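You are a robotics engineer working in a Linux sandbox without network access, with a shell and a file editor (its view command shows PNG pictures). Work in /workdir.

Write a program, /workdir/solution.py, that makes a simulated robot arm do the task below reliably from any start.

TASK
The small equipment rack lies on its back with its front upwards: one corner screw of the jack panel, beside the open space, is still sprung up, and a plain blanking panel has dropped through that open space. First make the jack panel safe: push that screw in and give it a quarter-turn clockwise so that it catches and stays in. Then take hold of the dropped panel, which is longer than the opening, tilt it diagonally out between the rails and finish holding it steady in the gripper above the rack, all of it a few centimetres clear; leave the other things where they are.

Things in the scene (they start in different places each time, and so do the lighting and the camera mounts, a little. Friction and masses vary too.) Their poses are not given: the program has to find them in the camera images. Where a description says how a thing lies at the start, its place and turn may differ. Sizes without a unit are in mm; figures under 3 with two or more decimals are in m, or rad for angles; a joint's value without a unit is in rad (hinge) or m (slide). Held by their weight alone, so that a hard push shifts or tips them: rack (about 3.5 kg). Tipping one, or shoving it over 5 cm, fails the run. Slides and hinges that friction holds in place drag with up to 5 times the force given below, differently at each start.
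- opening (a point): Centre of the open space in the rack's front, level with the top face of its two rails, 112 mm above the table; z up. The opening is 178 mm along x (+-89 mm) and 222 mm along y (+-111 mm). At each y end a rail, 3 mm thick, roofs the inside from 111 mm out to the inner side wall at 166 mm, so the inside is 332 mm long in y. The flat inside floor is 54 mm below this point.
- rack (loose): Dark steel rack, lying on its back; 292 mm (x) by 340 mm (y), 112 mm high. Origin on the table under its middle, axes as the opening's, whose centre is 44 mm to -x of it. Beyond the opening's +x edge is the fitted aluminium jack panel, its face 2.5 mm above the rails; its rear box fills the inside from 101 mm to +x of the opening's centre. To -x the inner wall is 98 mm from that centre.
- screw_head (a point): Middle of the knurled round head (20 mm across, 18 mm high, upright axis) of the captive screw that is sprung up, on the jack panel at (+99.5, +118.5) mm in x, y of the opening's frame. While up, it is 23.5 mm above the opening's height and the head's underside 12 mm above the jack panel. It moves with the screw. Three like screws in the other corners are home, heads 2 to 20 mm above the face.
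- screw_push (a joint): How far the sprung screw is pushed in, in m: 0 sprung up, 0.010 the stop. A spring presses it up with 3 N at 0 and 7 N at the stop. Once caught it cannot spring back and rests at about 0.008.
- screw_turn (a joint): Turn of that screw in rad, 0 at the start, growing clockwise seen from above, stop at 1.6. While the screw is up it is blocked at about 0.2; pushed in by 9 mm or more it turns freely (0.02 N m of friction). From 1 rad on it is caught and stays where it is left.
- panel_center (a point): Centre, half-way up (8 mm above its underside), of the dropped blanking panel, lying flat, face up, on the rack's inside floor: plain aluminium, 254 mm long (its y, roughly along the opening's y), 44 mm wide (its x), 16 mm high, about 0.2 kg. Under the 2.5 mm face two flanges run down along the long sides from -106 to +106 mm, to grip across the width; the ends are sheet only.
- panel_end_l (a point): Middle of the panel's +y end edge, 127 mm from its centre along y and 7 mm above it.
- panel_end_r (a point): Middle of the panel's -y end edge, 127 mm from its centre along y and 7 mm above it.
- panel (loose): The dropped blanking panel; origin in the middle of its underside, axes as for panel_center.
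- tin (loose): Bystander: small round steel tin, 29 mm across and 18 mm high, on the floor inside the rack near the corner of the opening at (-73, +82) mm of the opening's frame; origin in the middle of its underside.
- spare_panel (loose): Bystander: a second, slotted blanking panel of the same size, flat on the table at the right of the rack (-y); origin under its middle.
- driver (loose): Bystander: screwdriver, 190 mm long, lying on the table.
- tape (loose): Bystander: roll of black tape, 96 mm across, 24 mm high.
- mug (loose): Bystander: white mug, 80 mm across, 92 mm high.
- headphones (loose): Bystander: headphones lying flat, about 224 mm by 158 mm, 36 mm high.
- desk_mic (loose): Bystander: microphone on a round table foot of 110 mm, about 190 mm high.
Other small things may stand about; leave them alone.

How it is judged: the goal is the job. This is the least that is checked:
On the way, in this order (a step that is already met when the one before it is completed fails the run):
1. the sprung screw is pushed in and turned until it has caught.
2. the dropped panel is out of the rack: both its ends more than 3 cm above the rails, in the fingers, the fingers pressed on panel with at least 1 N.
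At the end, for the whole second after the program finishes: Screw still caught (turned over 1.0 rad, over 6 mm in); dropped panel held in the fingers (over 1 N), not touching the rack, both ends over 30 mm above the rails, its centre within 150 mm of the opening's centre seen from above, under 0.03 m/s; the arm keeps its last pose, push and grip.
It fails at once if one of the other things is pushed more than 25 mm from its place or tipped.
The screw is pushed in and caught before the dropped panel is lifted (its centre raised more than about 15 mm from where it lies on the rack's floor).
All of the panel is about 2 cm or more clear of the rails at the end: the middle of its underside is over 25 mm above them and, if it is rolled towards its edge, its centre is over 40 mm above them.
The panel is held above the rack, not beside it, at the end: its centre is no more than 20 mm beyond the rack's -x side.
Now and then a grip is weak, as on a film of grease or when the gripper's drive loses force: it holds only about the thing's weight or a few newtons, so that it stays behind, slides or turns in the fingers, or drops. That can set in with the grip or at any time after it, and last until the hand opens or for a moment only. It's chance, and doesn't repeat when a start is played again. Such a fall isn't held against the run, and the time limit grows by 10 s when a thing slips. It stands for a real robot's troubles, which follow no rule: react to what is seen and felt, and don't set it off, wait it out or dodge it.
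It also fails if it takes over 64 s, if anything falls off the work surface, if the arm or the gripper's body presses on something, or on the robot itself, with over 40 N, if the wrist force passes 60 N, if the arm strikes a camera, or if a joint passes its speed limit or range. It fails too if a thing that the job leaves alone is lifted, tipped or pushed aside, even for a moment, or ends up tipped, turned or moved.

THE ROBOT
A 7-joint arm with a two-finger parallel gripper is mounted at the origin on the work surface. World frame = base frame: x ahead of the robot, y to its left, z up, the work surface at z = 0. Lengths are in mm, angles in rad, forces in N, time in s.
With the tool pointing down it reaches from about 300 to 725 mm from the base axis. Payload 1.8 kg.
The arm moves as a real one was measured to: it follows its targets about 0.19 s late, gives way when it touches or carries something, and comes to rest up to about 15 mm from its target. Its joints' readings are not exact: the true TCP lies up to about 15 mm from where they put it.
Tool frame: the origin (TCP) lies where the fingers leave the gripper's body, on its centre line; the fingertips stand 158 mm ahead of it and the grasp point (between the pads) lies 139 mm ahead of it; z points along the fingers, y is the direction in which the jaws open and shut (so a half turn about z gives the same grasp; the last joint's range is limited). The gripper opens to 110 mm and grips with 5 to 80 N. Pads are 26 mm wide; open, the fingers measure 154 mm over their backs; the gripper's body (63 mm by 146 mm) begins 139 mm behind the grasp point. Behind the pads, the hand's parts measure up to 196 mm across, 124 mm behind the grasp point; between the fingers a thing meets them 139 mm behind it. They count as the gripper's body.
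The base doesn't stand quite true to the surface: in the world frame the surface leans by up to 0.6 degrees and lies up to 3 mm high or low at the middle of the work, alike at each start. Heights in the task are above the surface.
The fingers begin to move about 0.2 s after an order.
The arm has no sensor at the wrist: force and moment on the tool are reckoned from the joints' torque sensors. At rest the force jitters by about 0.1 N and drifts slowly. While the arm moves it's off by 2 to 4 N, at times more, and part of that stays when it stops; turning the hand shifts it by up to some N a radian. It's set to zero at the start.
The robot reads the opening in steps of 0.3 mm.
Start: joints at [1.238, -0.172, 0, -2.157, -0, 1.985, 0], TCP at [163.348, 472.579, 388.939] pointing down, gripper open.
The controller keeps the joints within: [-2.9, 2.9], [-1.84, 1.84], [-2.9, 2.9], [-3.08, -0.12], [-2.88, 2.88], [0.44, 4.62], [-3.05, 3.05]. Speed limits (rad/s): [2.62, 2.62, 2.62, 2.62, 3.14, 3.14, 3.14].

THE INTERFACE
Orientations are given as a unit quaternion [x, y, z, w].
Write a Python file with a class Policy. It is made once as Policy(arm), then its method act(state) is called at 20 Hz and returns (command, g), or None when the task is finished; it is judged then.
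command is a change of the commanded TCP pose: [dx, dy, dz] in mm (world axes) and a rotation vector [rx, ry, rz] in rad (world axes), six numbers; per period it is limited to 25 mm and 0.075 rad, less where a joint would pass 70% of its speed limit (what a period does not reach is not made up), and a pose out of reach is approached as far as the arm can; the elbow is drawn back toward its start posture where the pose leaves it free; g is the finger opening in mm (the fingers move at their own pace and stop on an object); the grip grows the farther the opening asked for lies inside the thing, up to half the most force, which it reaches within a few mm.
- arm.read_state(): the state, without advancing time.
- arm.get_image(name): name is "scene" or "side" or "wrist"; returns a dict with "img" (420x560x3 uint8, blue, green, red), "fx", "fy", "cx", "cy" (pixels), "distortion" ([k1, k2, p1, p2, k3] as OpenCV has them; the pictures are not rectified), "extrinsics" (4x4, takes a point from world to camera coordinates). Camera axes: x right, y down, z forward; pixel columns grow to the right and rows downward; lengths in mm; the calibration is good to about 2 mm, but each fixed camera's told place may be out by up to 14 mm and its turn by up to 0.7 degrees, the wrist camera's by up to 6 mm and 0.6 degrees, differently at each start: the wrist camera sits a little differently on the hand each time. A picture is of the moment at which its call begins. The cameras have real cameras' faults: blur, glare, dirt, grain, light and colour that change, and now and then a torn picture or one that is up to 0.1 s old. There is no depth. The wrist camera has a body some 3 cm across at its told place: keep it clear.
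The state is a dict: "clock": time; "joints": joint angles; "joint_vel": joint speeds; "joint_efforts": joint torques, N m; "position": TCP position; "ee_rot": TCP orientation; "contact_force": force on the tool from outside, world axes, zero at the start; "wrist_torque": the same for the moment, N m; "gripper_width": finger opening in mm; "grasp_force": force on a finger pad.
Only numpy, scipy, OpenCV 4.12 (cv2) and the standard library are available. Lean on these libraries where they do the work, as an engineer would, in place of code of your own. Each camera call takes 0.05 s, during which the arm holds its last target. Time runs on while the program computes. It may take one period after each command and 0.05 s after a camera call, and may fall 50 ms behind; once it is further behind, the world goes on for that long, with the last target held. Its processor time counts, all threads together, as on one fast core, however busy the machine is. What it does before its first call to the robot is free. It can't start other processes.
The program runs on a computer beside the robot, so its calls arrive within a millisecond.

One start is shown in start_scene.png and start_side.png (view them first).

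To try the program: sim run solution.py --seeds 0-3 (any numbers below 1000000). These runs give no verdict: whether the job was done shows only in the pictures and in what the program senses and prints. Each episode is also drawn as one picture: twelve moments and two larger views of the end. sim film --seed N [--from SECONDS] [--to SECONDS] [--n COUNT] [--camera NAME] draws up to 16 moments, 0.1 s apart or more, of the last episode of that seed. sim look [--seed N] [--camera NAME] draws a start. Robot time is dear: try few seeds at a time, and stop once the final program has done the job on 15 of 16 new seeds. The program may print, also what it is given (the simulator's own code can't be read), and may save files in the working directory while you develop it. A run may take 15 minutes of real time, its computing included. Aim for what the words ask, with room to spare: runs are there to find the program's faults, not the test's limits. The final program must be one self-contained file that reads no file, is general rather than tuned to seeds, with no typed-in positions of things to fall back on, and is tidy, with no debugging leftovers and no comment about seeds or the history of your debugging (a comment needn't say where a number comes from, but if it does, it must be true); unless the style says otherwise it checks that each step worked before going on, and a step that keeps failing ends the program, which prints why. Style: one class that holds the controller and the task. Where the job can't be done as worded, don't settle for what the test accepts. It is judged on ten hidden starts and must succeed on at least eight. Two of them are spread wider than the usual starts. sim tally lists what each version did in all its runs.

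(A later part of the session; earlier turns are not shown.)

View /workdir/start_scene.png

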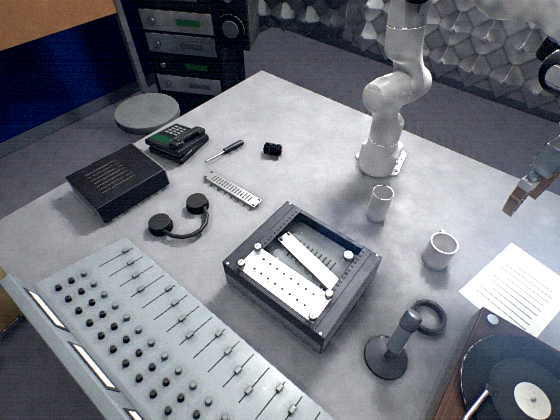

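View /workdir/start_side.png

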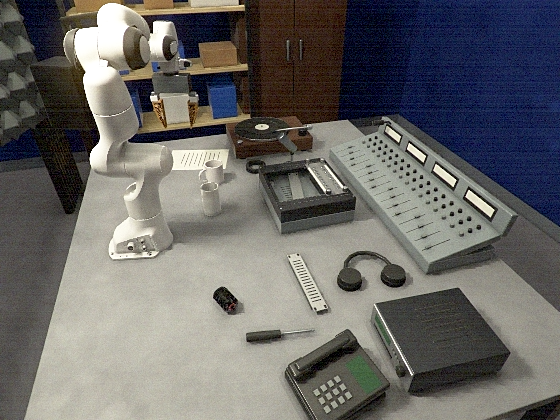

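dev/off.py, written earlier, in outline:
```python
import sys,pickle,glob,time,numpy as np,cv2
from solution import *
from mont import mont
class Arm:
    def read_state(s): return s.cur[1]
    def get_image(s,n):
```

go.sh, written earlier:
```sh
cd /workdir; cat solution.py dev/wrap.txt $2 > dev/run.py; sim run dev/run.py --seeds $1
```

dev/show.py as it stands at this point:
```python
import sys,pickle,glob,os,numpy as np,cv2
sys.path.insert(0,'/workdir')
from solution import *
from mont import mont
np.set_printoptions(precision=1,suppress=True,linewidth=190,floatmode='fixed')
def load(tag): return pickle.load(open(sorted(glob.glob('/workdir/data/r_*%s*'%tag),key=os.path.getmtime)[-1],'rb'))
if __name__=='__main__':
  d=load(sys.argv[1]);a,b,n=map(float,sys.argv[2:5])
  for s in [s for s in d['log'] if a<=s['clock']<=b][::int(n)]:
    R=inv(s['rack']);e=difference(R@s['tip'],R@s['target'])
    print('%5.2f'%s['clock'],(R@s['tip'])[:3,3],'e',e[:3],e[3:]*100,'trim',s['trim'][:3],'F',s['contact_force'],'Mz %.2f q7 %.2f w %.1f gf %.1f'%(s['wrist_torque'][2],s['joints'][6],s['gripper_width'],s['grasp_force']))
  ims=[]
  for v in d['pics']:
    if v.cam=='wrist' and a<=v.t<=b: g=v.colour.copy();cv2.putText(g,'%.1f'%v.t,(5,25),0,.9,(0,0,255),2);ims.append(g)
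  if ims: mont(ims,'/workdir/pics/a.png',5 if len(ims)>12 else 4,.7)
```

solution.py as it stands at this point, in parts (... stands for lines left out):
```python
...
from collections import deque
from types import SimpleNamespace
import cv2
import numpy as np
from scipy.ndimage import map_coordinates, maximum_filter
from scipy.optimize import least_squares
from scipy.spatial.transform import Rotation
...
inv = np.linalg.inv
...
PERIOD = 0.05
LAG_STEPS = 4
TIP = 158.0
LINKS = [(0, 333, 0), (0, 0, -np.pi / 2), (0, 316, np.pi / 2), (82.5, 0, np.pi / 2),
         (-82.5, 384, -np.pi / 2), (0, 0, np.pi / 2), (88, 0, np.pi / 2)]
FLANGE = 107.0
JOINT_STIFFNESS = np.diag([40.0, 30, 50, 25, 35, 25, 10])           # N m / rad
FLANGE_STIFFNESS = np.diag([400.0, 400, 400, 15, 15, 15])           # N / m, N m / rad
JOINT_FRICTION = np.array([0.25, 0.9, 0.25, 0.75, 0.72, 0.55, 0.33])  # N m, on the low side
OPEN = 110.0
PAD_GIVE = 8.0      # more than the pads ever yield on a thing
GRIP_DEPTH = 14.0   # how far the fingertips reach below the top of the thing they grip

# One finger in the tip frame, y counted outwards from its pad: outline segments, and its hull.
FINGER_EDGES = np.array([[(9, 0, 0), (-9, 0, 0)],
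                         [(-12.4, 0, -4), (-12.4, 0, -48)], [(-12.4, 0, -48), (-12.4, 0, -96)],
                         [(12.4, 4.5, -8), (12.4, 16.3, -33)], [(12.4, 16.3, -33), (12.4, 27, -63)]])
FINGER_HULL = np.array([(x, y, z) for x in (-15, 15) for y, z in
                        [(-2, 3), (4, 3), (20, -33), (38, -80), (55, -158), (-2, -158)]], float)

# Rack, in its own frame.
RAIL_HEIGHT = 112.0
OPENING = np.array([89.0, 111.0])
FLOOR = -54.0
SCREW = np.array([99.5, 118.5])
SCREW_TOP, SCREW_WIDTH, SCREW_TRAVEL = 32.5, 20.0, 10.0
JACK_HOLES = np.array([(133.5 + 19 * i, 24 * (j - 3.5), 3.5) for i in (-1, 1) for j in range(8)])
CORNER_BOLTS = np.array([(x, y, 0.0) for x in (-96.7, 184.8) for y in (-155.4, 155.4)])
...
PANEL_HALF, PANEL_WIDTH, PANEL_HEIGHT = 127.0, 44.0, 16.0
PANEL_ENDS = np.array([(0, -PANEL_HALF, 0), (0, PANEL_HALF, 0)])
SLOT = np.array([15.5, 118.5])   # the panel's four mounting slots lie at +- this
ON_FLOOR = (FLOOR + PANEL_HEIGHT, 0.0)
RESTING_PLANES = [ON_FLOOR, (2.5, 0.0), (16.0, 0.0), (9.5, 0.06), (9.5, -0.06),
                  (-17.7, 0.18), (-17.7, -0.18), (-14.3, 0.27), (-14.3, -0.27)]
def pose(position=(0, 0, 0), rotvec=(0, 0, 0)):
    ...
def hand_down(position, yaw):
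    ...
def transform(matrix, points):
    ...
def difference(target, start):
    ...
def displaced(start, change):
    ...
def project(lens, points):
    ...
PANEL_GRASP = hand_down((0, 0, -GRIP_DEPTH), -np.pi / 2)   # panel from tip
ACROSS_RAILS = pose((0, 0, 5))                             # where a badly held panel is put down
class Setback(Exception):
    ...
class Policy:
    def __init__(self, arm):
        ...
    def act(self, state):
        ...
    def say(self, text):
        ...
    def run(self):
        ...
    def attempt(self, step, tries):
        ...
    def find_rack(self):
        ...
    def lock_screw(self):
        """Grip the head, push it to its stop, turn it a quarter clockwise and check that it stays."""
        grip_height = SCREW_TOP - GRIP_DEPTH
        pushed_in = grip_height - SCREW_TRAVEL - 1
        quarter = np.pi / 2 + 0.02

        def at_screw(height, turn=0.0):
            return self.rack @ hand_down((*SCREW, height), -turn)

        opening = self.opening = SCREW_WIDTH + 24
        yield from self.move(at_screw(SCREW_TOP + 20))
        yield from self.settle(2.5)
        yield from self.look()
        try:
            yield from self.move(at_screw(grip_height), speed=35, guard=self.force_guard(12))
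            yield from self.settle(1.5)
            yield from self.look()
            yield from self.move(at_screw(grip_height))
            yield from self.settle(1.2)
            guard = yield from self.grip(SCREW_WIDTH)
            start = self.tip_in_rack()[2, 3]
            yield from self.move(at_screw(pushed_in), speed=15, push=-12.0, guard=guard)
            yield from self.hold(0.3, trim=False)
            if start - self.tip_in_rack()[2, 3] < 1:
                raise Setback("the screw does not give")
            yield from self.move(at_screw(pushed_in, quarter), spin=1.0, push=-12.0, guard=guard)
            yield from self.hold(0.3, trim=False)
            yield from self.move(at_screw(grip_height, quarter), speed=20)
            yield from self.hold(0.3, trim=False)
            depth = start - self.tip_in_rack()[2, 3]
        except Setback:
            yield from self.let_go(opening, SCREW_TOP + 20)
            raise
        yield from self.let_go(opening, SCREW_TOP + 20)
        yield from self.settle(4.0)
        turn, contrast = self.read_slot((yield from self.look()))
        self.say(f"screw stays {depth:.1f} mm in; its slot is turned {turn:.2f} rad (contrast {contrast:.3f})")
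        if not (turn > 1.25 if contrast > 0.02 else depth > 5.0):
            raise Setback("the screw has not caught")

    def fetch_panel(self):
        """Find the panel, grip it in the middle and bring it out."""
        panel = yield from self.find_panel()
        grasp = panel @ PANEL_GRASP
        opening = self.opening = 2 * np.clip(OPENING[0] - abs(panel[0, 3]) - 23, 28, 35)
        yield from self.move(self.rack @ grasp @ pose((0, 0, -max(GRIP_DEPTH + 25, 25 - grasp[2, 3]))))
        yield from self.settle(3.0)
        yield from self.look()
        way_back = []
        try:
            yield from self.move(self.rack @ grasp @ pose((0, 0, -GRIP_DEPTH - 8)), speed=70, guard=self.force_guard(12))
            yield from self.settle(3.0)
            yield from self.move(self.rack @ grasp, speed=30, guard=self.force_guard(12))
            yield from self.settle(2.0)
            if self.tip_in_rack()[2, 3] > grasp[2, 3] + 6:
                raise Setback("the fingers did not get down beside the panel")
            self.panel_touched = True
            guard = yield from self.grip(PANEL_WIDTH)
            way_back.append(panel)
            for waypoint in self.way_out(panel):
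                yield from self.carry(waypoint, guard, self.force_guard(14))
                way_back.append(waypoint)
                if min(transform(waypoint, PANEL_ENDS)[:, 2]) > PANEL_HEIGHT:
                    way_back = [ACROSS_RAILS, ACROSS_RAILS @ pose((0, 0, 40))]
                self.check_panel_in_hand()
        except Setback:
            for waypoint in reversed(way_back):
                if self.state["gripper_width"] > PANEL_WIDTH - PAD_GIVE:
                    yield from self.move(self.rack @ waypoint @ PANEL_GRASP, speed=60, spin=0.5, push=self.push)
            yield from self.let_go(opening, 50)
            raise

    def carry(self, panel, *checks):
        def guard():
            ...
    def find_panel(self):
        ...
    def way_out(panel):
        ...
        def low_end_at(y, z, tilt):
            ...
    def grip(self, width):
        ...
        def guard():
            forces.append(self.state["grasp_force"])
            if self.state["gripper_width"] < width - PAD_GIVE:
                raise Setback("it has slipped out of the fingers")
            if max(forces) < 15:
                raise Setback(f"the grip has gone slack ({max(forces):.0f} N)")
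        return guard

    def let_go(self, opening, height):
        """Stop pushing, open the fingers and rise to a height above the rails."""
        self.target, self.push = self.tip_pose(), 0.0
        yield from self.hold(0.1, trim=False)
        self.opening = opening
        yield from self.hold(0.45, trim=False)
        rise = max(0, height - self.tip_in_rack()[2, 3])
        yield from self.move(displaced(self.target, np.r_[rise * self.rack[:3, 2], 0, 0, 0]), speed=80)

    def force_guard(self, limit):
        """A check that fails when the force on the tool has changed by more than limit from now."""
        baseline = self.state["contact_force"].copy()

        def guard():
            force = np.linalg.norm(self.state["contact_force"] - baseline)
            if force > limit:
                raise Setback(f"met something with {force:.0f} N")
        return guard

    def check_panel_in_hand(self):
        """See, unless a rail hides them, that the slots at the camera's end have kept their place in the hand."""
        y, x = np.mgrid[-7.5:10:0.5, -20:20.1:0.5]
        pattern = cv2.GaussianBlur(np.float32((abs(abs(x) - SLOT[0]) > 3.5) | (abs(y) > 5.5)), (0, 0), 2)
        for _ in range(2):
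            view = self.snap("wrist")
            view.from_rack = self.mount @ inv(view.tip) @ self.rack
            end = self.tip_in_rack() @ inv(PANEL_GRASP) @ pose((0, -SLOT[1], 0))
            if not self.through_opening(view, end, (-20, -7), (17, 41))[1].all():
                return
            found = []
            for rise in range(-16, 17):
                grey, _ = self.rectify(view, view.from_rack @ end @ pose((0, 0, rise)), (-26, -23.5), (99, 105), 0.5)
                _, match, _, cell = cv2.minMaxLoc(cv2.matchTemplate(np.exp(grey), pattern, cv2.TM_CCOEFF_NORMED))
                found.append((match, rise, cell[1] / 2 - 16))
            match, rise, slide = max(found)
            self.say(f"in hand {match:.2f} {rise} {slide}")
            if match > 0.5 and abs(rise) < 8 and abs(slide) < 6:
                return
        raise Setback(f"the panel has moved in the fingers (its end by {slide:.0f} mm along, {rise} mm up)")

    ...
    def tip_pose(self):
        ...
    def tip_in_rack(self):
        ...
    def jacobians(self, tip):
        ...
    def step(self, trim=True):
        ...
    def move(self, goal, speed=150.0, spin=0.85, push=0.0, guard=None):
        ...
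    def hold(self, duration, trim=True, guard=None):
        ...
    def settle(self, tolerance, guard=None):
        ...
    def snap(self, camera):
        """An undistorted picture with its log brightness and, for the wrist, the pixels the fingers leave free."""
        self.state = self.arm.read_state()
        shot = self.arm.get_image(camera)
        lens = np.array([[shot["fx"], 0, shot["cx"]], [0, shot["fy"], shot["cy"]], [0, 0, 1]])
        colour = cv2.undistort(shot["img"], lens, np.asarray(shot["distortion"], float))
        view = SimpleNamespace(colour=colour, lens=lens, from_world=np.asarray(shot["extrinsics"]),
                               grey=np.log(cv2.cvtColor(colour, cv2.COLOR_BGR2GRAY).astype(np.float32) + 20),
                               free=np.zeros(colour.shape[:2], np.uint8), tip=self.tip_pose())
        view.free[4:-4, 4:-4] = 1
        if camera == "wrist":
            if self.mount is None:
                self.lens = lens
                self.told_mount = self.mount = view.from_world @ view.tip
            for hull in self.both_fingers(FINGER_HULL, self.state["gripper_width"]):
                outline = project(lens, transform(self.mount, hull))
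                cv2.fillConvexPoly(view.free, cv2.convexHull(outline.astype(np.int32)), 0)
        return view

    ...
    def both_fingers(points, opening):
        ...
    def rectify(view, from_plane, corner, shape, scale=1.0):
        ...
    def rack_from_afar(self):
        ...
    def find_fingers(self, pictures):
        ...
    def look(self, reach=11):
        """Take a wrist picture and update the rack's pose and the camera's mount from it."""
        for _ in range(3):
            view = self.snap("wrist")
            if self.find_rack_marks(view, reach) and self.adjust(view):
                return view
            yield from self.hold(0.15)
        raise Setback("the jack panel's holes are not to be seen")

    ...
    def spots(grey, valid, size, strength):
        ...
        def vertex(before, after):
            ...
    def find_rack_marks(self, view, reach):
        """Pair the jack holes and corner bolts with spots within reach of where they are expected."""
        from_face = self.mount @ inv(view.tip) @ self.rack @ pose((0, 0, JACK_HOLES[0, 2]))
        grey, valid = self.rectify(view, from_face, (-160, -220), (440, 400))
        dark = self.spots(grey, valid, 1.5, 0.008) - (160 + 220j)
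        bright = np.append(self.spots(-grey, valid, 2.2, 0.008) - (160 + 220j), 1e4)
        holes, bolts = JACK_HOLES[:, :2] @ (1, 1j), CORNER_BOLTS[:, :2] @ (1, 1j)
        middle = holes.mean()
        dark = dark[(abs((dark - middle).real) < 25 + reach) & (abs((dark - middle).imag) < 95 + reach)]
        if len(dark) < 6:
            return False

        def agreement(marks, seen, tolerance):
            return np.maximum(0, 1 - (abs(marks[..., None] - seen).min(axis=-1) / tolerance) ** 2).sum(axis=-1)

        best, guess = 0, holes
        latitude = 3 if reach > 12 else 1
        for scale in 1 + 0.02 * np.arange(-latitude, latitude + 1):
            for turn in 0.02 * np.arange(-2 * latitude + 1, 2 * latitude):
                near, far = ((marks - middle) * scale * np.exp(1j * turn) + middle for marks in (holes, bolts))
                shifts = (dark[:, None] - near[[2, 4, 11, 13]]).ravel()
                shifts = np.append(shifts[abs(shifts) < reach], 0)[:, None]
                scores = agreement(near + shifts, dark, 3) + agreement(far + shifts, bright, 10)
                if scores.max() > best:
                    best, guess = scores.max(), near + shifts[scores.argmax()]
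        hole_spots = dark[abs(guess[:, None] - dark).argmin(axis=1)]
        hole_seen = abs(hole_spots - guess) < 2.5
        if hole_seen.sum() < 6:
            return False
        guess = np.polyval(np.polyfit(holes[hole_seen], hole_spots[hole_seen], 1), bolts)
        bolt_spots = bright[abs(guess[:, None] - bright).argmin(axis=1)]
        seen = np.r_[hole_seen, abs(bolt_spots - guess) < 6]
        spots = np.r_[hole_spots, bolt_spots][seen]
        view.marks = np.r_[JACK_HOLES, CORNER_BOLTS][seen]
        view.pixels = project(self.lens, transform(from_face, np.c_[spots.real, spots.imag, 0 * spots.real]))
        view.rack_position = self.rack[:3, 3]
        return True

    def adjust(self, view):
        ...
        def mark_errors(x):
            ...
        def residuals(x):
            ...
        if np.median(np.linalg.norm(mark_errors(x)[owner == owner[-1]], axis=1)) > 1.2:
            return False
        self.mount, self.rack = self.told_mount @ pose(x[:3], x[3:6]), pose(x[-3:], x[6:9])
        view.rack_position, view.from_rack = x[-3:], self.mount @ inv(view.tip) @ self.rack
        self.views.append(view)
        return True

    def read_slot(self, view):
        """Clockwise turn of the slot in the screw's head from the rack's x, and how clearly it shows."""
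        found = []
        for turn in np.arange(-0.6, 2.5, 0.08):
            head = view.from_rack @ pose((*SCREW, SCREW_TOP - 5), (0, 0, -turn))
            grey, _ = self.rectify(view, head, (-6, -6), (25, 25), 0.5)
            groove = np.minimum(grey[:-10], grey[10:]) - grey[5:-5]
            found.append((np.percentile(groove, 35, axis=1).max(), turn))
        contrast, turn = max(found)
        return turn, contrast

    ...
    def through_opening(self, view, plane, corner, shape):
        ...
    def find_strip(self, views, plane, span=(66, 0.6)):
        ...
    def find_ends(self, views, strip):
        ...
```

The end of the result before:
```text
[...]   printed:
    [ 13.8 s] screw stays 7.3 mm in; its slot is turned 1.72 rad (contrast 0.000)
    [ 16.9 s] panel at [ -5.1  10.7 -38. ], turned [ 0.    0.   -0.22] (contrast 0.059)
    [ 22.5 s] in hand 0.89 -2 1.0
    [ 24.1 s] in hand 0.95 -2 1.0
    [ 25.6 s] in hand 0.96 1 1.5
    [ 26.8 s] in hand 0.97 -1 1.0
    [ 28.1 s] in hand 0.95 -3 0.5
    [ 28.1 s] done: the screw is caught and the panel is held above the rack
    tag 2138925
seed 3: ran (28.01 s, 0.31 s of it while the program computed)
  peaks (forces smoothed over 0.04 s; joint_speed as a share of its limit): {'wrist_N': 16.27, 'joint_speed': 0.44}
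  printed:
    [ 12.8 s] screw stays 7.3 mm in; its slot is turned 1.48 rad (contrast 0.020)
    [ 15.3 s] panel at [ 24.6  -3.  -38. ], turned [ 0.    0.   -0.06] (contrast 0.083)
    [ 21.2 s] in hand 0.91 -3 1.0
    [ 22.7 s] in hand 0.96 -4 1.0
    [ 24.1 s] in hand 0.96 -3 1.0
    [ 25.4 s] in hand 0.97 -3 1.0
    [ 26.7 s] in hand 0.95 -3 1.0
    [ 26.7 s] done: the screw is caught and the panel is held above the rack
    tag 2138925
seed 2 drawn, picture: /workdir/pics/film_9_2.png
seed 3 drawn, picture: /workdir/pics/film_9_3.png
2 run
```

```bash
cd /workdir; sed -i "s/s.tag='%d'%(time.time()\*10%1e7)/s.tag='%d_%s'%(time.time()%1e6,os.urandom(2).hex())/" dev/wrap.txt; cd dev; python3 show.py "" 16.5 21.5 2; cat > slots.py <<'E'
from show import *
p=Policy.__new__(Policy);vis=[]
for f in sorted(glob.glob('/workdir/data/r_*'),key=os.path.getmtime)[-int(sys.argv[1]):]:
    d=pickle.load(open(f,'rb'))
    for t in [t for t,m in d['msgs'] if 'slot' in m]:
        v=min(d['pics'],key=lambda v:abs(v.t-t));v.grey=np.log(cv2.cvtColor(v.colour,6).astype('f4')+20)
        r=p.read_slot(v);print(f[-15:],np.round(r,3).tolist())
        g,_=p.rectify(v,v.from_rack@pose((*SCREW,24.5)),(-16,-16),(200,200),.16);g=cv2.cvtColor(np.uint8((np.exp(g)-20).clip(0,255)),8);cv2.circle(g,(100,100),62,(0,255,0));cv2.putText(g,'%.2f %.3f'%tuple(r[:2]),(2,15),0,.55,(0,0,255),2);vis.append(g)
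mont(vis,'/workdir/pics/b.png',min(8,len(vis)))
E
python3 slots.py 5
```

View /workdir/pics/b.png

```text
16.51 [26.2 -4.2 23.0] e [ 1.6 -1.2 -2.0] [-0.4 -0.3  0.2] trim [1.8 1.6 5.1] F [-2.8 -3.1 -1.8] Mz -0.07 q7 1.69 w 69.9 gf 0.0
16.61 [26.5 -3.9 25.3] e [ 2.0 -0.9  0.3] [-0.3 -0.5  0.1] trim [1.5 1.8 5.1] F [-2.8 -2.7 -2.7] Mz -0.07 q7 1.69 w 69.9 gf 0.0
16.71 [26.3 -3.4 26.2] e [ 1.7 -0.4  1.2] [-0.2 -0.5  0.2] trim [1.3 1.9 4.9] F [-2.9 -3.2 -2.5] Mz -0.07 q7 1.69 w 69.9 gf 0.0
16.86 [27.7 -3.6 25.1] e [1.6 0.1 1.9] [-0.2 -0.5  0.3] trim [1.0 1.9 4.7] F [-3.1 -3.3 -2.8] Mz -0.07 q7 1.69 w 69.9 gf 0.0
16.96 [27.7 -3.6 25.1] e [1.7 0.0 5.9] [-0.2 -0.5  0.2] trim [1.0 1.9 4.7] F [-3.1 -3.2 -2.4] Mz -0.08 q7 1.69 w 69.9 gf 0.0
17.06 [27.6 -3.8 24.9] e [ 1.7 -0.2 13.8] [-0.2 -0.4  0.2] trim [1.0 1.9 4.7] F [-2.7 -3.1 -2.0] Mz -0.07 q7 1.69 w 69.9 gf 0.0
17.16 [27.0 -3.8 23.0] e [ 1.4 -0.4 23.2] [-0.1 -0.3  0.2] trim [1.0 1.9 4.7] F [-2.2 -2.8 -0.3] Mz -0.05 q7 1.69 w 69.9 gf 0.0
17.26 [26.7 -3.5 17.5] e [ 1.4 -0.3 30.4] [-0.1 -0.4  0.1] trim [1.0 1.9 4.7] F [-1.7 -2.2  0.5] Mz -0.03 q7 1.69 w 69.9 gf 0.0
17.36 [26.2 -3.2  8.0] e [ 1.3 -0.0 32.2] [-0.0 -0.4  0.1] trim [1.0 1.9 4.7] F [-2.5 -2.1  1.3] Mz -0.07 q7 1.69 w 69.9 gf 0.0
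17.46 [25.5 -2.9 -4.5] e [ 0.8  0.1 27.8] [-0.0 -0.3  0.1] trim [1.0 1.9 4.7] F [-2.1 -2.2  0.2] Mz -0.05 q7 1.69 w 69.9 gf 0.0
17.56 [ 24.5  -2.8 -17.6] e [-0.1  0.2 18.7] [-0.1 -0.1  0.1] trim [1.0 1.9 4.7] F [-1.6 -2.0 -1.0] Mz -0.03 q7 1.69 w 69.9 gf 0.0
17.66 [ 23.7  -2.9 -28.8] e [-0.9  0.1  8.2] [-0.2  0.1  0.1] trim [1.0 1.9 4.7] F [-1.2 -2.7 -1.0] Mz -0.01 q7 1.69 w 69.9 gf 0.0
17.76 [ 23.3  -3.0 -35.9] e [-1.3 -0.0  1.1] [-0.2  0.3  0.1] trim [1.1 1.9 4.7] F [-0.9 -1.9 -0.6] Mz -0.01 q7 1.69 w 69.9 gf 0.0
17.86 [ 23.5  -3.1 -38.6] e [-1.1 -0.1 -1.6] [-0.2  0.4  0.1] trim [1.3 1.9 4.9] F [-0.9 -1.7 -0.6] Mz -0.02 q7 1.69 w 69.9 gf 0.0
17.96 [ 23.8  -3.2 -38.5] e [-0.8 -0.2 -1.1] [-0.2  0.3  0.1] trim [1.4 1.9 5.1] F [-1.1 -1.7 -0.0] Mz -0.02 q7 1.69 w 69.9 gf 0.0
18.06 [ 24.0  -3.2 -38.0] e [-0.6 -0.2  1.7] [-0.2  0.2  0.1] trim [1.5 1.9 5.3] F [-1.3 -1.9 -0.7] Mz -0.03 q7 1.69 w 69.9 gf 0.0
18.16 [ 24.3  -3.2 -37.7] e [-0.3 -0.2  6.3] [-0.2  0.1  0.1] trim [1.5 1.9 5.3] F [-1.2 -2.0 -0.7] Mz -0.01 q7 1.69 w 69.9 gf 0.0
18.26 [ 25.0  -3.1 -37.7] e [ 0.4 -0.1 11.7] [-0.1 -0.1  0.1] trim [1.5 1.9 5.3] F [-1.1 -2.4 -0.2] Mz -0.02 q7 1.69 w 69.9 gf 0.0
18.36 [ 25.5  -3.0 -39.4] e [ 0.9 -0.0 15.0] [-0.1 -0.3  0.1] trim [1.5 1.9 5.3] F [-0.4 -2.3  0.5] Mz 0.01 q7 1.69 w 69.9 gf 0.0
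18.46 [ 25.2  -3.0 -43.5] e [ 0.7  0.0 14.2] [-0.1 -0.4  0.1] trim [1.5 1.9 5.3] F [-0.2 -3.1 -0.0] Mz 0.04 q7 1.69 w 69.9 gf 0.0
18.56 [ 24.7  -2.9 -48.9] e [ 0.1  0.1 10.0] [-0.1 -0.3  0.0] trim [1.5 1.9 5.3] F [-0.2 -3.2 -0.3] Mz 0.04 q7 1.69 w 69.9 gf 0.0
18.66 [ 24.3  -3.0 -54.0] e [-0.3 -0.0  5.0] [-0.1 -0.2  0.0] trim [1.5 1.9 5.0] F [-0.4 -2.3 -0.9] Mz 0.02 q7 1.69 w 69.9 gf 0.0
18.76 [ 24.3  -3.1 -57.1] e [-0.3 -0.1  1.9] [-0.1 -0.1  0.0] trim [1.6 1.9 4.6] F [-0.8 -2.0 -0.7] Mz -0.00 q7 1.69 w 69.9 gf 0.2
18.86 [ 24.6  -3.0 -57.5] e [-0.0 -0.0  1.5] [-0.1 -0.1  0.0] trim [1.6 1.9 4.5] F [-2.1 -1.8  2.3] Mz -0.00 q7 1.69 w 69.9 gf 1.4
18.96 [ 24.6  -3.1 -57.5] e [-0.0 -0.1  1.5] [-0.1 -0.1  0.0] trim [1.6 1.9 4.5] F [-2.4 -1.9  2.2] Mz -0.00 q7 1.69 w 69.9 gf 1.5
19.06 [ 24.6  -3.1 -57.5] e [-0.0 -0.1  1.5] [-0.1 -0.1  0.0] trim [1.6 1.9 4.5] F [-2.4 -2.1  2.3] Mz -0.00 q7 1.69 w 69.9 gf 1.5
19.16 [ 24.9  -3.1 -57.3] e [ 0.3 -0.1  1.7] [-0.1 -0.2  0.0] trim [1.6 1.9 4.5] F [-4.3 -1.6  0.8] Mz 0.01 q7 1.69 w 44.1 gf 2.1
19.26 [ 25.1  -3.1 -57.3] e [ 0.5 -0.1  1.7] [-0.1 -0.2  0.0] trim [1.6 1.9 4.5] F [-1.4 -2.3  0.2] Mz -0.01 q7 1.69 w 41.3 gf 40.5
19.36 [ 25.1  -3.1 -57.3] e [ 0.5 -0.1  1.2] [-0.1 -0.2  0.0] trim [1.6 1.9 4.3] F [-1.5 -2.4  0.0] Mz 0.00 q7 1.69 w 41.3 gf 40.5
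19.46 [ 25.1  -3.1 -57.3] e [ 0.5 -0.1 -4.8] [-0.1 -0.2 -0.0] trim [1.6 1.9 4.3] F [-1.4 -2.4  0.1] Mz 0.01 q7 1.69 w 41.3 gf 40.5
19.56 [ 25.1  -3.1 -57.2] e [  0.5  -0.1 -10.7] [-0.1 -0.2 -0.0] trim [1.6 1.9 4.3] F [-1.0 -2.4 -2.3] Mz -0.01 q7 1.69 w 41.3 gf 40.3
19.66 [ 24.9  -3.1 -55.7] e [ 0.3 -0.1 -9.7] [-0.1 -0.1 -0.0] trim [1.6 1.9 4.3] F [-1.0 -2.5 -4.3] Mz 0.00 q7 1.69 w 41.3 gf 40.0
19.76 [ 25.5  -2.9 -51.5] e [ 1.0  0.1 -5.5] [-0.0 -0.1  0.0] trim [1.5 1.9 4.7] F [-0.7 -2.3 -4.4] Mz -0.00 q7 1.69 w 41.3 gf 40.0
19.86 [ 26.5  -2.7 -47.2] e [ 1.9  0.3 -1.2] [ 0.0 -0.4  0.0] trim [1.2 1.9 5.1] F [-0.4 -1.8 -3.8] Mz -0.01 q7 1.69 w 41.3 gf 40.0
19.96 [ 26.5  -2.6 -44.6] e [1.9 0.4 1.4] [ 0.0 -0.5  0.0] trim [0.9 1.9 4.9] F [-0.7 -1.2 -3.7] Mz -0.01 q7 1.69 w 41.3 gf 40.0
20.06 [ 26.4  -2.6 -43.8] e [1.9 0.3 2.2] [ 0.1 -0.5 -0.0] trim [0.6 1.8 4.6] F [-0.4 -1.0 -3.5] Mz -0.02 q7 1.69 w 41.3 gf 40.0
20.21 [ 26.3  -2.7 -43.8] e [ 3.0 -1.2  2.2] [ 0.1 -0.5 -0.3] trim [0.3 1.8 4.2] F [-0.8 -1.2 -3.6] Mz -0.02 q7 1.69 w 41.3 gf 40.0
20.31 [ 26.2  -2.6 -43.9] e [ 6.1 -5.0  2.1] [ 0.1 -0.5 -1.0] trim [0.3 1.8 4.2] F [-0.9 -1.4 -3.4] Mz -0.02 q7 1.69 w 41.3 gf 40.0
20.41 [ 25.1  -1.6 -44.6] e [ 10.0 -10.1   1.4] [ 0.1 -0.3 -2.0] trim [0.3 1.8 4.2] F [-0.4 -1.5 -3.2] Mz -0.01 q7 1.69 w 41.3 gf 40.0
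20.51 [ 22.5   1.2 -45.7] e [ 13.1 -14.2   0.3] [ 0.1  0.0 -2.7] trim [0.3 1.8 4.2] F [-0.2 -2.4 -3.2] Mz 0.01 q7 1.69 w 41.3 gf 40.0
20.61 [ 18.5   6.2 -46.5] e [ 14.1 -15.4  -0.5] [ 0.3  0.3 -3.0] trim [0.3 1.8 4.2] F [ 0.5 -3.2 -2.8] Mz 0.05 q7 1.69 w 41.3 gf 40.0
20.71 [ 13.6  12.8 -46.8] e [ 12.4 -12.8  -0.8] [ 0.4  0.4 -2.7] trim [0.3 1.8 4.2] F [-0.7 -3.4 -2.8] Mz 0.01 q7 1.69 w 41.3 gf 40.0
20.81 [  8.3  19.8 -46.7] e [ 8.3 -7.1 -0.7] [ 0.5  0.5 -1.9] trim [0.3 1.8 4.2] F [-1.1 -3.2 -3.5] Mz -0.00 q7 1.70 w 41.3 gf 40.0
20.91 [  3.8  25.6 -46.3] e [ 3.8 -1.4 -0.3] [ 0.5  0.5 -1.0] trim [0.1 1.8 4.3] F [-0.4 -2.9 -3.9] Mz 0.04 q7 1.70 w 41.3 gf 40.0
21.01 [  1.0  28.6 -45.7] e [1.0 1.6 0.3] [ 0.6  0.5 -0.5] trim [-0.1  1.6  4.2] F [-0.2 -2.5 -4.0] Mz 0.04 q7 1.70 w 41.3 gf 40.0
21.11 [ -0.2  28.8 -45.2] e [-0.2  1.8  0.8] [ 0.5  0.3 -0.4] trim [-0.1  1.3  4.1] F [-0.4 -3.1 -3.7] Mz 0.03 q7 1.70 w 41.3 gf 40.0
21.21 [ -0.6  28.5 -45.2] e [-0.6  1.5  0.8] [ 0.5  0.2 -0.3] trim [-0.1  1.0  4.0] F [-0.3 -3.0 -3.6] Mz 0.03 q7 1.70 w 41.3 gf 40.0
21.36 [ -0.5  28.3 -45.3] e [-0.5  1.3 -0.5] [ 1.4  0.2 -0.2] trim [-0.0  0.9  3.9] F [-0.3 -2.9 -3.4] Mz 0.02 q7 1.70 w 41.3 gf 40.0
21.46 [ -0.5  27.8 -45.3] e [-0.5  1.1 -3.7] [ 4.2  0.1 -0.1] trim [-0.0  0.9  3.9] F [-0.3 -2.7 -3.3] Mz 0.02 q7 1.70 w 41.3 gf 40.0
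a/r_2137737.pkl [1.64, 0.054]
a/r_2138925.pkl [1.48, 0.02]
```

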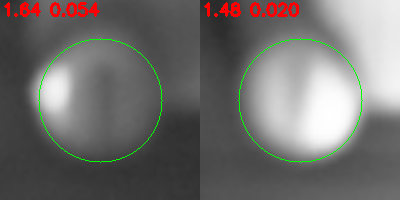

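```bash
cd /workdir/dev; cat > t10.py <<'E'
from off import *
import solution
def run():
  out=[]
  for f in sorted(glob.glob('../data/s2*')):
    _,sh,_=pickle.load(open(f,'rb'));a=Arm();a.sh=sh;W=[x for x in sh if x[0]=='wrist'];a.cur=W[0];p=Policy(a)
    p.rack=p.rack_from_afar();pics=[]
    for a.cur in (W[0],W[1],W[1]): pics.append(p.snap('wrist'))
    p.finger_marks=p.find_fingers(pics);Z=[]
    for i,a.cur in enumerate(W[1:]): drain(p.look(50 if i==0 else 11));Z.append(p.rack[:3,3])
    out.append(p);print(Z[1],Z[2]-Z[1],Z[5]-Z[4],difference(inv(p.told_mount)@p.mount,np.eye(4)))
  return out
P=run()
for dx in (-.8,):
  def res(v):
    E=FINGER_EDGES+0;E[:,:,1]+=v[:,None];r=[]
    for p in P:
        o=project(p.lens,transform(p.mount@pose((dx,0,-2.7)),p.both_fingers(E,OPEN).reshape(-1,2,3))).mean(1);r.append(((o-p.finger_marks[0])*p.finger_marks[1]).sum(1))
    return np.ravel(r)
  o=least_squares(res,np.zeros(5));print(o.x,'\n',o.fun.reshape(4,-1))
solution.FINGER_EDGES[:,:,1]+=o.x[:,None];run();print(solution.FINGER_EDGES.reshape(5,6))
E
OMP_NUM_THREADS=1 python3 t10.py
```

```text
[451.311 -70.035 115.684] [-0.633  1.01  -0.413] [-0.445 -1.706  0.558] [-2.027 -4.934 -0.079  0.002 -0.001 -0.   ]
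[530.36   83.118 114.753] [-1.107  1.37   0.379] [ 0.401 -1.847 -0.517] [-3.484  0.101  1.182 -0.007 -0.004  0.002]
[536.997 -12.626 115.655] [-0.767  1.488 -0.158] [ 0.261 -1.659 -0.311] [ 1.655 -0.968  3.645  0.    -0.003 -0.007]
[521.897   5.457 117.956] [-0.677  1.062 -1.189] [-0.24  -1.958  1.037] [ 0.816 -1.048 -1.608  0.004 -0.003 -0.002]
[-0.091  0.09   0.152  3.289  3.69 ] 
 [[-0.257  0.122  0.388  0.15  -0.032  0.053 -0.074 -0.395 -0.184 -0.327]
 [ 1.379 -0.173 -0.115 -0.085  0.133 -0.504  0.352 -0.306 -0.288  0.287]
 [-0.232 -0.127 -0.417 -0.746 -0.268 -0.721  0.02   0.673  1.544  0.051]
 [ 0.194 -0.078 -0.161 -0.107 -0.346  0.073 -0.021  0.359 -0.158  0.559]]
[451.795 -69.435 113.546] [-0.093 -0.005 -0.506] [-0.362 -0.269  0.409] [-2.762 -4.82  -2.624  0.002 -0.001  0.002]
[529.905  83.772 112.464] [ 0.442  0.817 -0.028] [-0.152 -0.502 -0.778] [-4.199  0.365 -1.733 -0.008 -0.003  0.005]
[537.141 -11.663 113.896] [ 0.299  0.389 -0.067] [ 0.042  0.02  -0.571] [ 0.788 -0.892  1.959 -0.001 -0.002 -0.006]
[521.747   6.651 115.67 ] [ 0.067 -0.066 -1.491] [-0.059 -0.598  0.117] [ 0.111 -1.087 -4.353  0.003 -0.002 -0.003]
[[  9.     -0.091   0.     -9.     -0.091   0.   ]
 [-12.4     0.09   -4.    -12.4     0.09  -48.   ]
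 [-12.4     0.152 -48.    -12.4     0.152 -96.   ]
 [ 12.4     7.789  -8.     12.4    19.589 -33.   ]
 [ 12.4    19.99  -33.     12.4    30.69  -63.   ]]
```

```bash
cd /workdir; cat > dev/ed.py <<'E'
s=open('/workdir/solution.py').read()
def rep(a,b):
    global s
    assert s.count(a)==1,a
    s=s.replace(a,b)
def between(a,b,new):
    global s
    i=s.index(a);j=s.index(b,i);s=s[:i]+new+s[j:]
def save(): open('/workdir/solution.py','w').write(s)
E
cd dev; python3 - <<'E'
from ed import *
rep("[(12.4, 4.5, -8), (12.4, 16.3, -33)], [(12.4, 16.3, -33), (12.4, 27, -63)]","[(12.4, 7.8, -8), (12.4, 19.8, -33)], [(12.4, 19.8, -33), (12.4, 30.7, -63)]")
rep("(4, 3), (20, -33), (38, -80)","(7, 3), (23, -33), (40, -80)")
rep("abs(panel[0, 3]) - 23","abs(panel[0, 3]) - 31")
between("            yield from self.move(at_screw(grip_height, quarter)","    def fetch_panel",'''            lowest = self.tip_in_rack()[2, 3]
            yield from self.move(at_screw(grip_height, quarter), speed=20)
            yield from self.hold(0.3, trim=False)
            depth, rebound = start - self.tip_in_rack()[2, 3], self.tip_in_rack()[2, 3] - lowest
        except Setback:
            yield from self.let_go(opening, SCREW_TOP + 20)
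            raise
        yield from self.let_go(opening, 0)
        turn, contrast = self.read_slot()
        yield from self.let_go(opening, SCREW_TOP + 20)
        self.say(f"screw stays {depth:.1f} mm in ({rebound:.1f}); its slot is turned {turn:.2f} rad (contrast {contrast:.3f})")
        if not (turn > 1.25 if contrast > 0.03 else depth > 5.0 and rebound < 5.5):
            raise Setback("the screw has not caught")

''')
between("    def let_go","    def force_guard",'''    def let_go(self, opening):
        self.target, self.push = self.tip_pose(), 0.0
        yield from self.hold(0.1, trim=False)
        self.opening = opening
        yield from self.hold(0.45, trim=False)

    def rise_to(self, height):
        rise = max(0, height - self.tip_in_rack()[2, 3])
        yield from self.move(displaced(self.target, np.r_[rise * self.rack[:3, 2], 0, 0, 0]), speed=80)

''')
rep('''            yield from self.let_go(opening, SCREW_TOP + 20)
            raise
        yield from self.let_go(opening, 0)
''','''            yield from self.let_go(opening)
            yield from self.rise_to(SCREW_TOP + 20)
            raise
        yield from self.let_go(opening)
''')
rep("        yield from self.let_go(opening, SCREW_TOP + 20)\n","        yield from self.rise_to(SCREW_TOP + 20)\n")
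rep("yield from self.let_go(opening, 50)","yield from self.let_go(opening)\n            yield from self.rise_to(50)")
rep('''    def read_slot(self, view):
        """Clockwise turn of the slot in the screw's head from the rack's x, and how clearly it shows."""
''','''    def read_slot(self):
        """Clockwise turn of the slot in the screw's head from the rack's x, and how clearly it shows."""
        view = self.snap("wrist")
''')
rep('''            view = self.snap("wrist")
            view.from_rack = self.mount @ inv(view.tip) @ self.rack
''','''            view = self.snap("wrist")
''')
rep('''            for hull in self.both''','''            view.from_rack = self.mount @ inv(view.tip) @ self.rack
            for hull in self.both''')
rep("from_face = self.mount @ inv(view.tip) @ self.rack @ pose","from_face = view.from_rack @ pose")
save()
E
cat > slots.py <<'E'
from show import *
p=Policy.__new__(Policy);vis=[]
for f in sorted(glob.glob('/workdir/data/r_*'),key=os.path.getmtime)[-int(sys.argv[1]):]:
    d=pickle.load(open(f,'rb'))
    for t in [t for t,m in d['msgs'] if 'slot' in m]:
        v=max([v for v in d['pics'] if v.t<=t],key=lambda v:v.t);v.grey=np.log(cv2.cvtColor(v.colour,6).astype('f4')+20)
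        p.snap=lambda c:v
        r=p.read_slot();print(f[-15:],np.round(r,3).tolist())
        g,_=p.rectify(v,v.from_rack@pose((*SCREW,24.5)),(-16,-16),(200,200),.16);g=cv2.cvtColor(np.uint8((np.exp(g)-20).clip(0,255)),8);cv2.circle(g,(100,100),62,(0,255,0));cv2.putText(g,'%.2f %.3f'%tuple(r[:2]),(2,15),0,.55,(0,0,255),2);vis.append(g)
mont(vis,'/workdir/pics/b.png',min(8,len(vis)))
E
sh go.sh 4-11; python3 slots.py 8 >/dev/null
```

View /workdir/pics/b.png

```text
seed 4: ran (27.69 s, 0.34 s of it while the program computed)
  peaks (forces smoothed over 0.04 s; joint_speed as a share of its limit): {'wrist_N': 16.11, 'joint_speed': 0.44}
  printed:
    [ 12.6 s] screw stays 7.3 mm in (3.2); its slot is turned 1.56 rad (contrast 0.097)
    [ 15.2 s] panel at [-11.7   7.  -38. ], turned [ 0.    0.   -0.11] (contrast 0.082)
    [ 20.9 s] in hand 0.91 -2 1.0
    [ 22.4 s] in hand 0.96 -3 1.0
    [ 23.8 s] in hand 0.96 -2 1.0
    [ 25.1 s] in hand 0.96 -2 1.0
    [ 26.3 s] in hand 0.94 -2 1.0
    [ 26.3 s] done: the screw is caught and the panel is held above the rack
    tag 214008_9ad2
seed 5: ran (27.57 s, 0.33 s of it while the program computed)
  peaks (forces smoothed over 0.04 s; joint_speed as a share of its limit): {'wrist_N': 17.0, 'joint_speed': 0.45}
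  printed:
    [ 12.2 s] screw stays 7.3 mm in (3.4); its slot is turned 1.48 rad (contrast -0.003)
    [ 14.8 s] panel at [ 32.9   2.  -38. ], turned [0.   0.   0.16] (contrast 0.083)
    [ 20.8 s] in hand 0.93 -2 4.5
    [ 22.0 s] in hand 0.96 0 5.0
    [ 23.4 s] in hand 0.97 1 5.0
    [ 24.8 s] in hand 0.97 1 5.0
    [ 26.2 s] in hand 0.96 1 5.0
    [ 26.2 s] done: the screw is caught and the panel is held above the rack
    tag 214008_93c0
seed 6: ran (29.07 s, 0.33 s of it while the program computed)
  peaks (forces smoothed over 0.04 s; joint_speed as a share of its limit): {'wrist_N': 15.6, 'joint_speed': 0.43}
  printed:
    [ 13.3 s] screw stays 7.3 mm in (3.2); its slot is turned 1.56 rad (contrast 0.122)
    [ 16.1 s] panel at [ 14.5 -11.  -38. ], turned [ 0.    0.   -0.05] (contrast 0.066)
    [ 22.0 s] in hand 0.90 -2 1.5
    [ 23.5 s] in hand 0.95 -1 2.0
    [ 24.9 s] in hand 0.94 0 2.0
    [ 26.3 s] in hand 0.95 0 2.0
    [ 27.7 s] in hand 0.96 0 2.0
    [ 27.7 s] done: the screw is caught and the panel is held above the rack
    tag 214008_7f87
seed 7: ran (28.42 s, 0.33 s of it while the program computed)
  peaks (forces smoothed over 0.04 s; joint_speed as a share of its limit): {'wrist_N': 16.13, 'joint_speed': 0.44}
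  printed:
    [ 12.7 s] screw stays 7.3 mm in (3.2); its slot is turned 1.64 rad (contrast 0.118)
    [ 15.4 s] panel at [ -4.2 -10.  -38. ], turned [ 0.    0.   -0.02] (contrast 0.079)
    [ 21.6 s] in hand 0.93 0 1.5
    [ 23.1 s] in hand 0.94 0 1.5
    [ 24.5 s] in hand 0.95 0 1.5
    [ 25.7 s] in hand 0.96 0 1.5
    [ 27.1 s] in hand 0.96 0 1.5
    [ 27.1 s] done: the screw is caught and the panel is held above the rack
    tag 214008_342b
seed 8: ran (29.37 s, 0.32 s of it while the program computed)
  peaks (forces smoothed over 0.04 s; joint_speed as a share of its limit): {'wrist_N': 15.09, 'joint_speed': 0.43}
  printed:
    [ 13.7 s] screw stays 7.3 mm in (3.2); its slot is turned 1.80 rad (contrast 0.112)
    [ 16.4 s] panel at [  1.7 -10.8 -38. ], turned [0.  0.  0.2] (contrast 0.086)
    [ 22.3 s] in hand 0.78 -6 1.0
    [ 23.7 s] in hand 0.95 1 2.5
    [ 25.1 s] in hand 0.96 1 2.5
    [ 26.6 s] in hand 0.96 1 2.5
    [ 28.0 s] in hand 0.97 -2 2.0
    [ 28.0 s] done: the screw is caught and the panel is held above the rack
    tag 214040_6a51
seed 9: ran (28.22 s, 0.33 s of it while the program computed)
  peaks (forces smoothed over 0.04 s; joint_speed as a share of its limit): {'wrist_N': 15.68, 'joint_speed': 0.44}
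  printed:
    [ 12.9 s] screw stays 7.3 mm in (3.2); its slot is turned 1.56 rad (contrast 0.053)
    [ 15.7 s] panel at [ 12.8   5.  -38. ], turned [0.   0.   0.03] (contrast 0.065)
    [ 21.4 s] in hand 0.85 -7 0.0
    [ 23.0 s] in hand 0.95 -1 1.0
    [ 24.4 s] in hand 0.97 -1 1.0
    [ 25.7 s] in hand 0.97 0 1.0
    [ 26.9 s] in hand 0.89 -4 0.5
    [ 26.9 s] done: the screw is caught and the panel is held above the rack
    tag 214041_319b
seed 10: ran (27.88 s, 0.33 s of it while the program computed)
  peaks (forces smoothed over 0.04 s; joint_speed as a share of its limit): {'wrist_N': 16.82, 'joint_speed': 0.44}
  printed:
    [ 12.5 s] screw stays 7.3 mm in (3.3); its slot is turned 1.64 rad (contrast 0.109)
    [ 15.1 s] panel at [ 13.4  -6.9 -38. ], turned [ 0.    0.   -0.12] (contrast 0.079)
    [ 20.9 s] in hand 0.91 -2 0.0
    [ 22.4 s] in hand 0.93 -2 0.0
    [ 23.9 s] in hand 0.95 0 0.5
    [ 25.3 s] in hand 0.96 1 0.5
    [ 26.5 s] in hand 0.95 0 0.5
    [ 26.5 s] done: the screw is caught and the panel is held above the rack
    tag 214042_301d
seed 11: ran (27.47 s, 0.33 s of it while the program computed)
  peaks (forces smoothed over 0.04 s; joint_speed as a share of its limit): {'wrist_N': 16.92, 'joint_speed': 0.45}
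  printed:
    [ 12.4 s] screw stays 7.3 mm in (3.4); its slot is turned 1.64 rad (contrast 0.118)
    [ 15.0 s] panel at [  6.1  12.  -38. ], turned [ 0.    0.   -0.09] (contrast 0.078)
    [ 20.7 s] in hand 0.93 -2 1.0
    [ 22.0 s] in hand 0.96 -2 1.0
    [ 23.4 s] in hand 0.96 -2 1.0
    [ 24.8 s] in hand 0.96 -2 1.0
    [ 26.1 s] in hand 0.95 -1 1.0
    [ 26.1 s] done: the screw is caught and the panel is held above the rack
    tag 214043_165a
seed 4 drawn, picture: /workdir/pics/film_17_4.png
seed 5 drawn, picture: /workdir/pics/film_17_5.png
seed 6 drawn, picture: /workdir/pics/film_17_6.png
seed 7 drawn, picture: /workdir/pics/film_17_7.png
seed 8 drawn, picture: /workdir/pics/film_17_8.png
seed 9 drawn, picture: /workdir/pics/film_17_9.png
seed 10 drawn, picture: /workdir/pics/film_17_10.png
seed 11 drawn, picture: /workdir/pics/film_17_11.png
8 run
```

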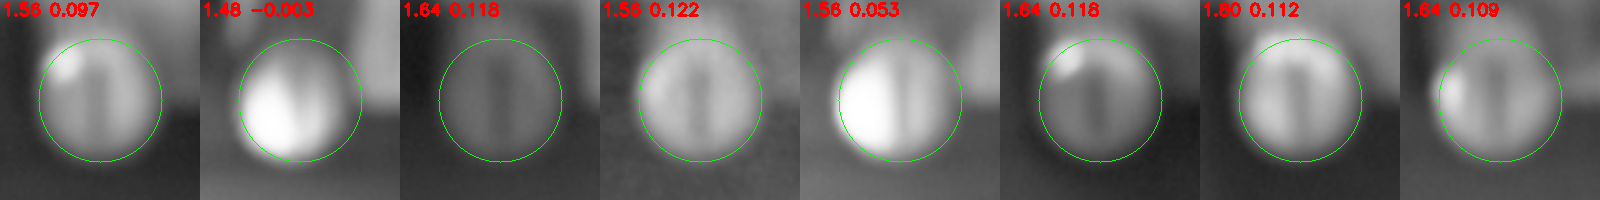

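```bash
cd /workdir/dev; cat > t11.py <<'E'
from show import *
ims=[]
for tag,ts in (('93c0',(13.6,14.8,16.3,20.8)),('6a51',(16.4,22.3,28)),('319b',(15.7,21.4,26.9))):
    d=load(tag)
    for t in ts:
        v=min(d['pics'],key=lambda v:abs(v.t-t));ims.append(v.colour)
mont(ims,'/workdir/pics/a.png',4,.85)
E
python3 t11.py; cat > clear.py <<'E'
from show import *
# smallest clearances of the carried panel, from the logged hand pose
ys=np.linspace(-127,127,128);top=np.array([(x,y,0) for x in(-22,22) for y in ys]);bot=np.array([(x,y,-16 if abs(y)<=106 else -2.5) for x in(-22,22) for y in ys]);P=np.r_[top,bot]
for f in sorted(glob.glob('/workdir/data/r_*'),key=os.path.getmtime)[-int(sys.argv[1]):]:
    d=pickle.load(open(f,'rb'));L=[s for s in d['log'] if s['push']>1.99];rail=wall=fl=99
    for s in L:
        Q=transform(inv(s['rack'])@s['tip']@inv(PANEL_GRASP),P)
        rail=min(rail,np.hypot(np.maximum(111-abs(Q[:,1]),0),np.maximum(abs(Q[:,2]+1.5)-1.5,0)).min());wall=min(wall,166-abs(Q[Q[:,2]<0,1]).max(initial=0));fl=min(fl,Q[:,2].min()+54)
    F=np.array([s['contact_force'] for s in L]);s=d['log'][-1]
    print(f[-8:-4],'rail %.1f wall %.1f floor %.1f'%(rail,wall,fl),'F range',np.ptp(F,axis=0) if len(F) else '','rack',s['rack'][:3,3],'yaw %.2f'%difference(s['rack'],np.eye(4))[5],'screw r %.0f'%np.hypot(*transform(s['rack'],np.r_[SCREW,0])[:2]),'mount',difference(inv(d['told'])@d['mount'],np.eye(4))[:3],'marks',min(len(v.marks) for v in d['pics'] if hasattr(v,'marks')))
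E
python3 clear.py 8
```

View /workdir/pics/a.png

```text
9ad2 rail 10.4 wall 5.8 floor 0.8 F range [3.3 3.8 4.4] rack [537.2 -11.4 115.0] yaw -0.06 screw r 651 mount [ 0.6 -0.8  3.1] marks 8
93c0 rail 12.1 wall 6.1 floor 0.7 F range [3.7 6.1 2.9] rack [454.9 -18.1 113.8] yaw 0.17 screw r 546 mount [4.1 0.6 1.0] marks 11
342b rail 7.3 wall 6.2 floor 1.2 F range [2.9 5.5 4.7] rack [558.1 -45.5 113.7] yaw 0.19 screw r 640 mount [-0.8 -2.2 -3.3] marks 9
7f87 rail 10.8 wall 4.3 floor 1.3 F range [2.6 3.5 4.8] rack [591.7 -29.2 115.5] yaw 0.06 screw r 691 mount [-0.9  1.0 -5.2] marks 8
319b rail 9.4 wall 6.2 floor 1.1 F range [2.6 4.5 3.4] rack [555.6  54.4 116.2] yaw 0.02 screw r 675 mount [ 0.3  1.9 -2.2] marks 10
165a rail 10.8 wall 4.9 floor 0.8 F range [3.1 6.1 5.4] rack [ 449.8 -123.1  115.0] yaw 0.08 screw r 539 mount [-5.1  1.6  1.4] marks 10
6a51 rail 9.1 wall 6.1 floor 1.2 F range [4.3 4.9 4.6] rack [598.2   0.8 113.8] yaw -0.13 screw r 720 mount [-2.0 -2.3 -2.8] marks 11
301d rail 10.5 wall 6.8 floor 0.5 F range [3.1 3.7 3.4] rack [466.8 -62.2 112.7] yaw -0.19 screw r 588 mount [-4.0 -4.9  0.8] marks 8
```

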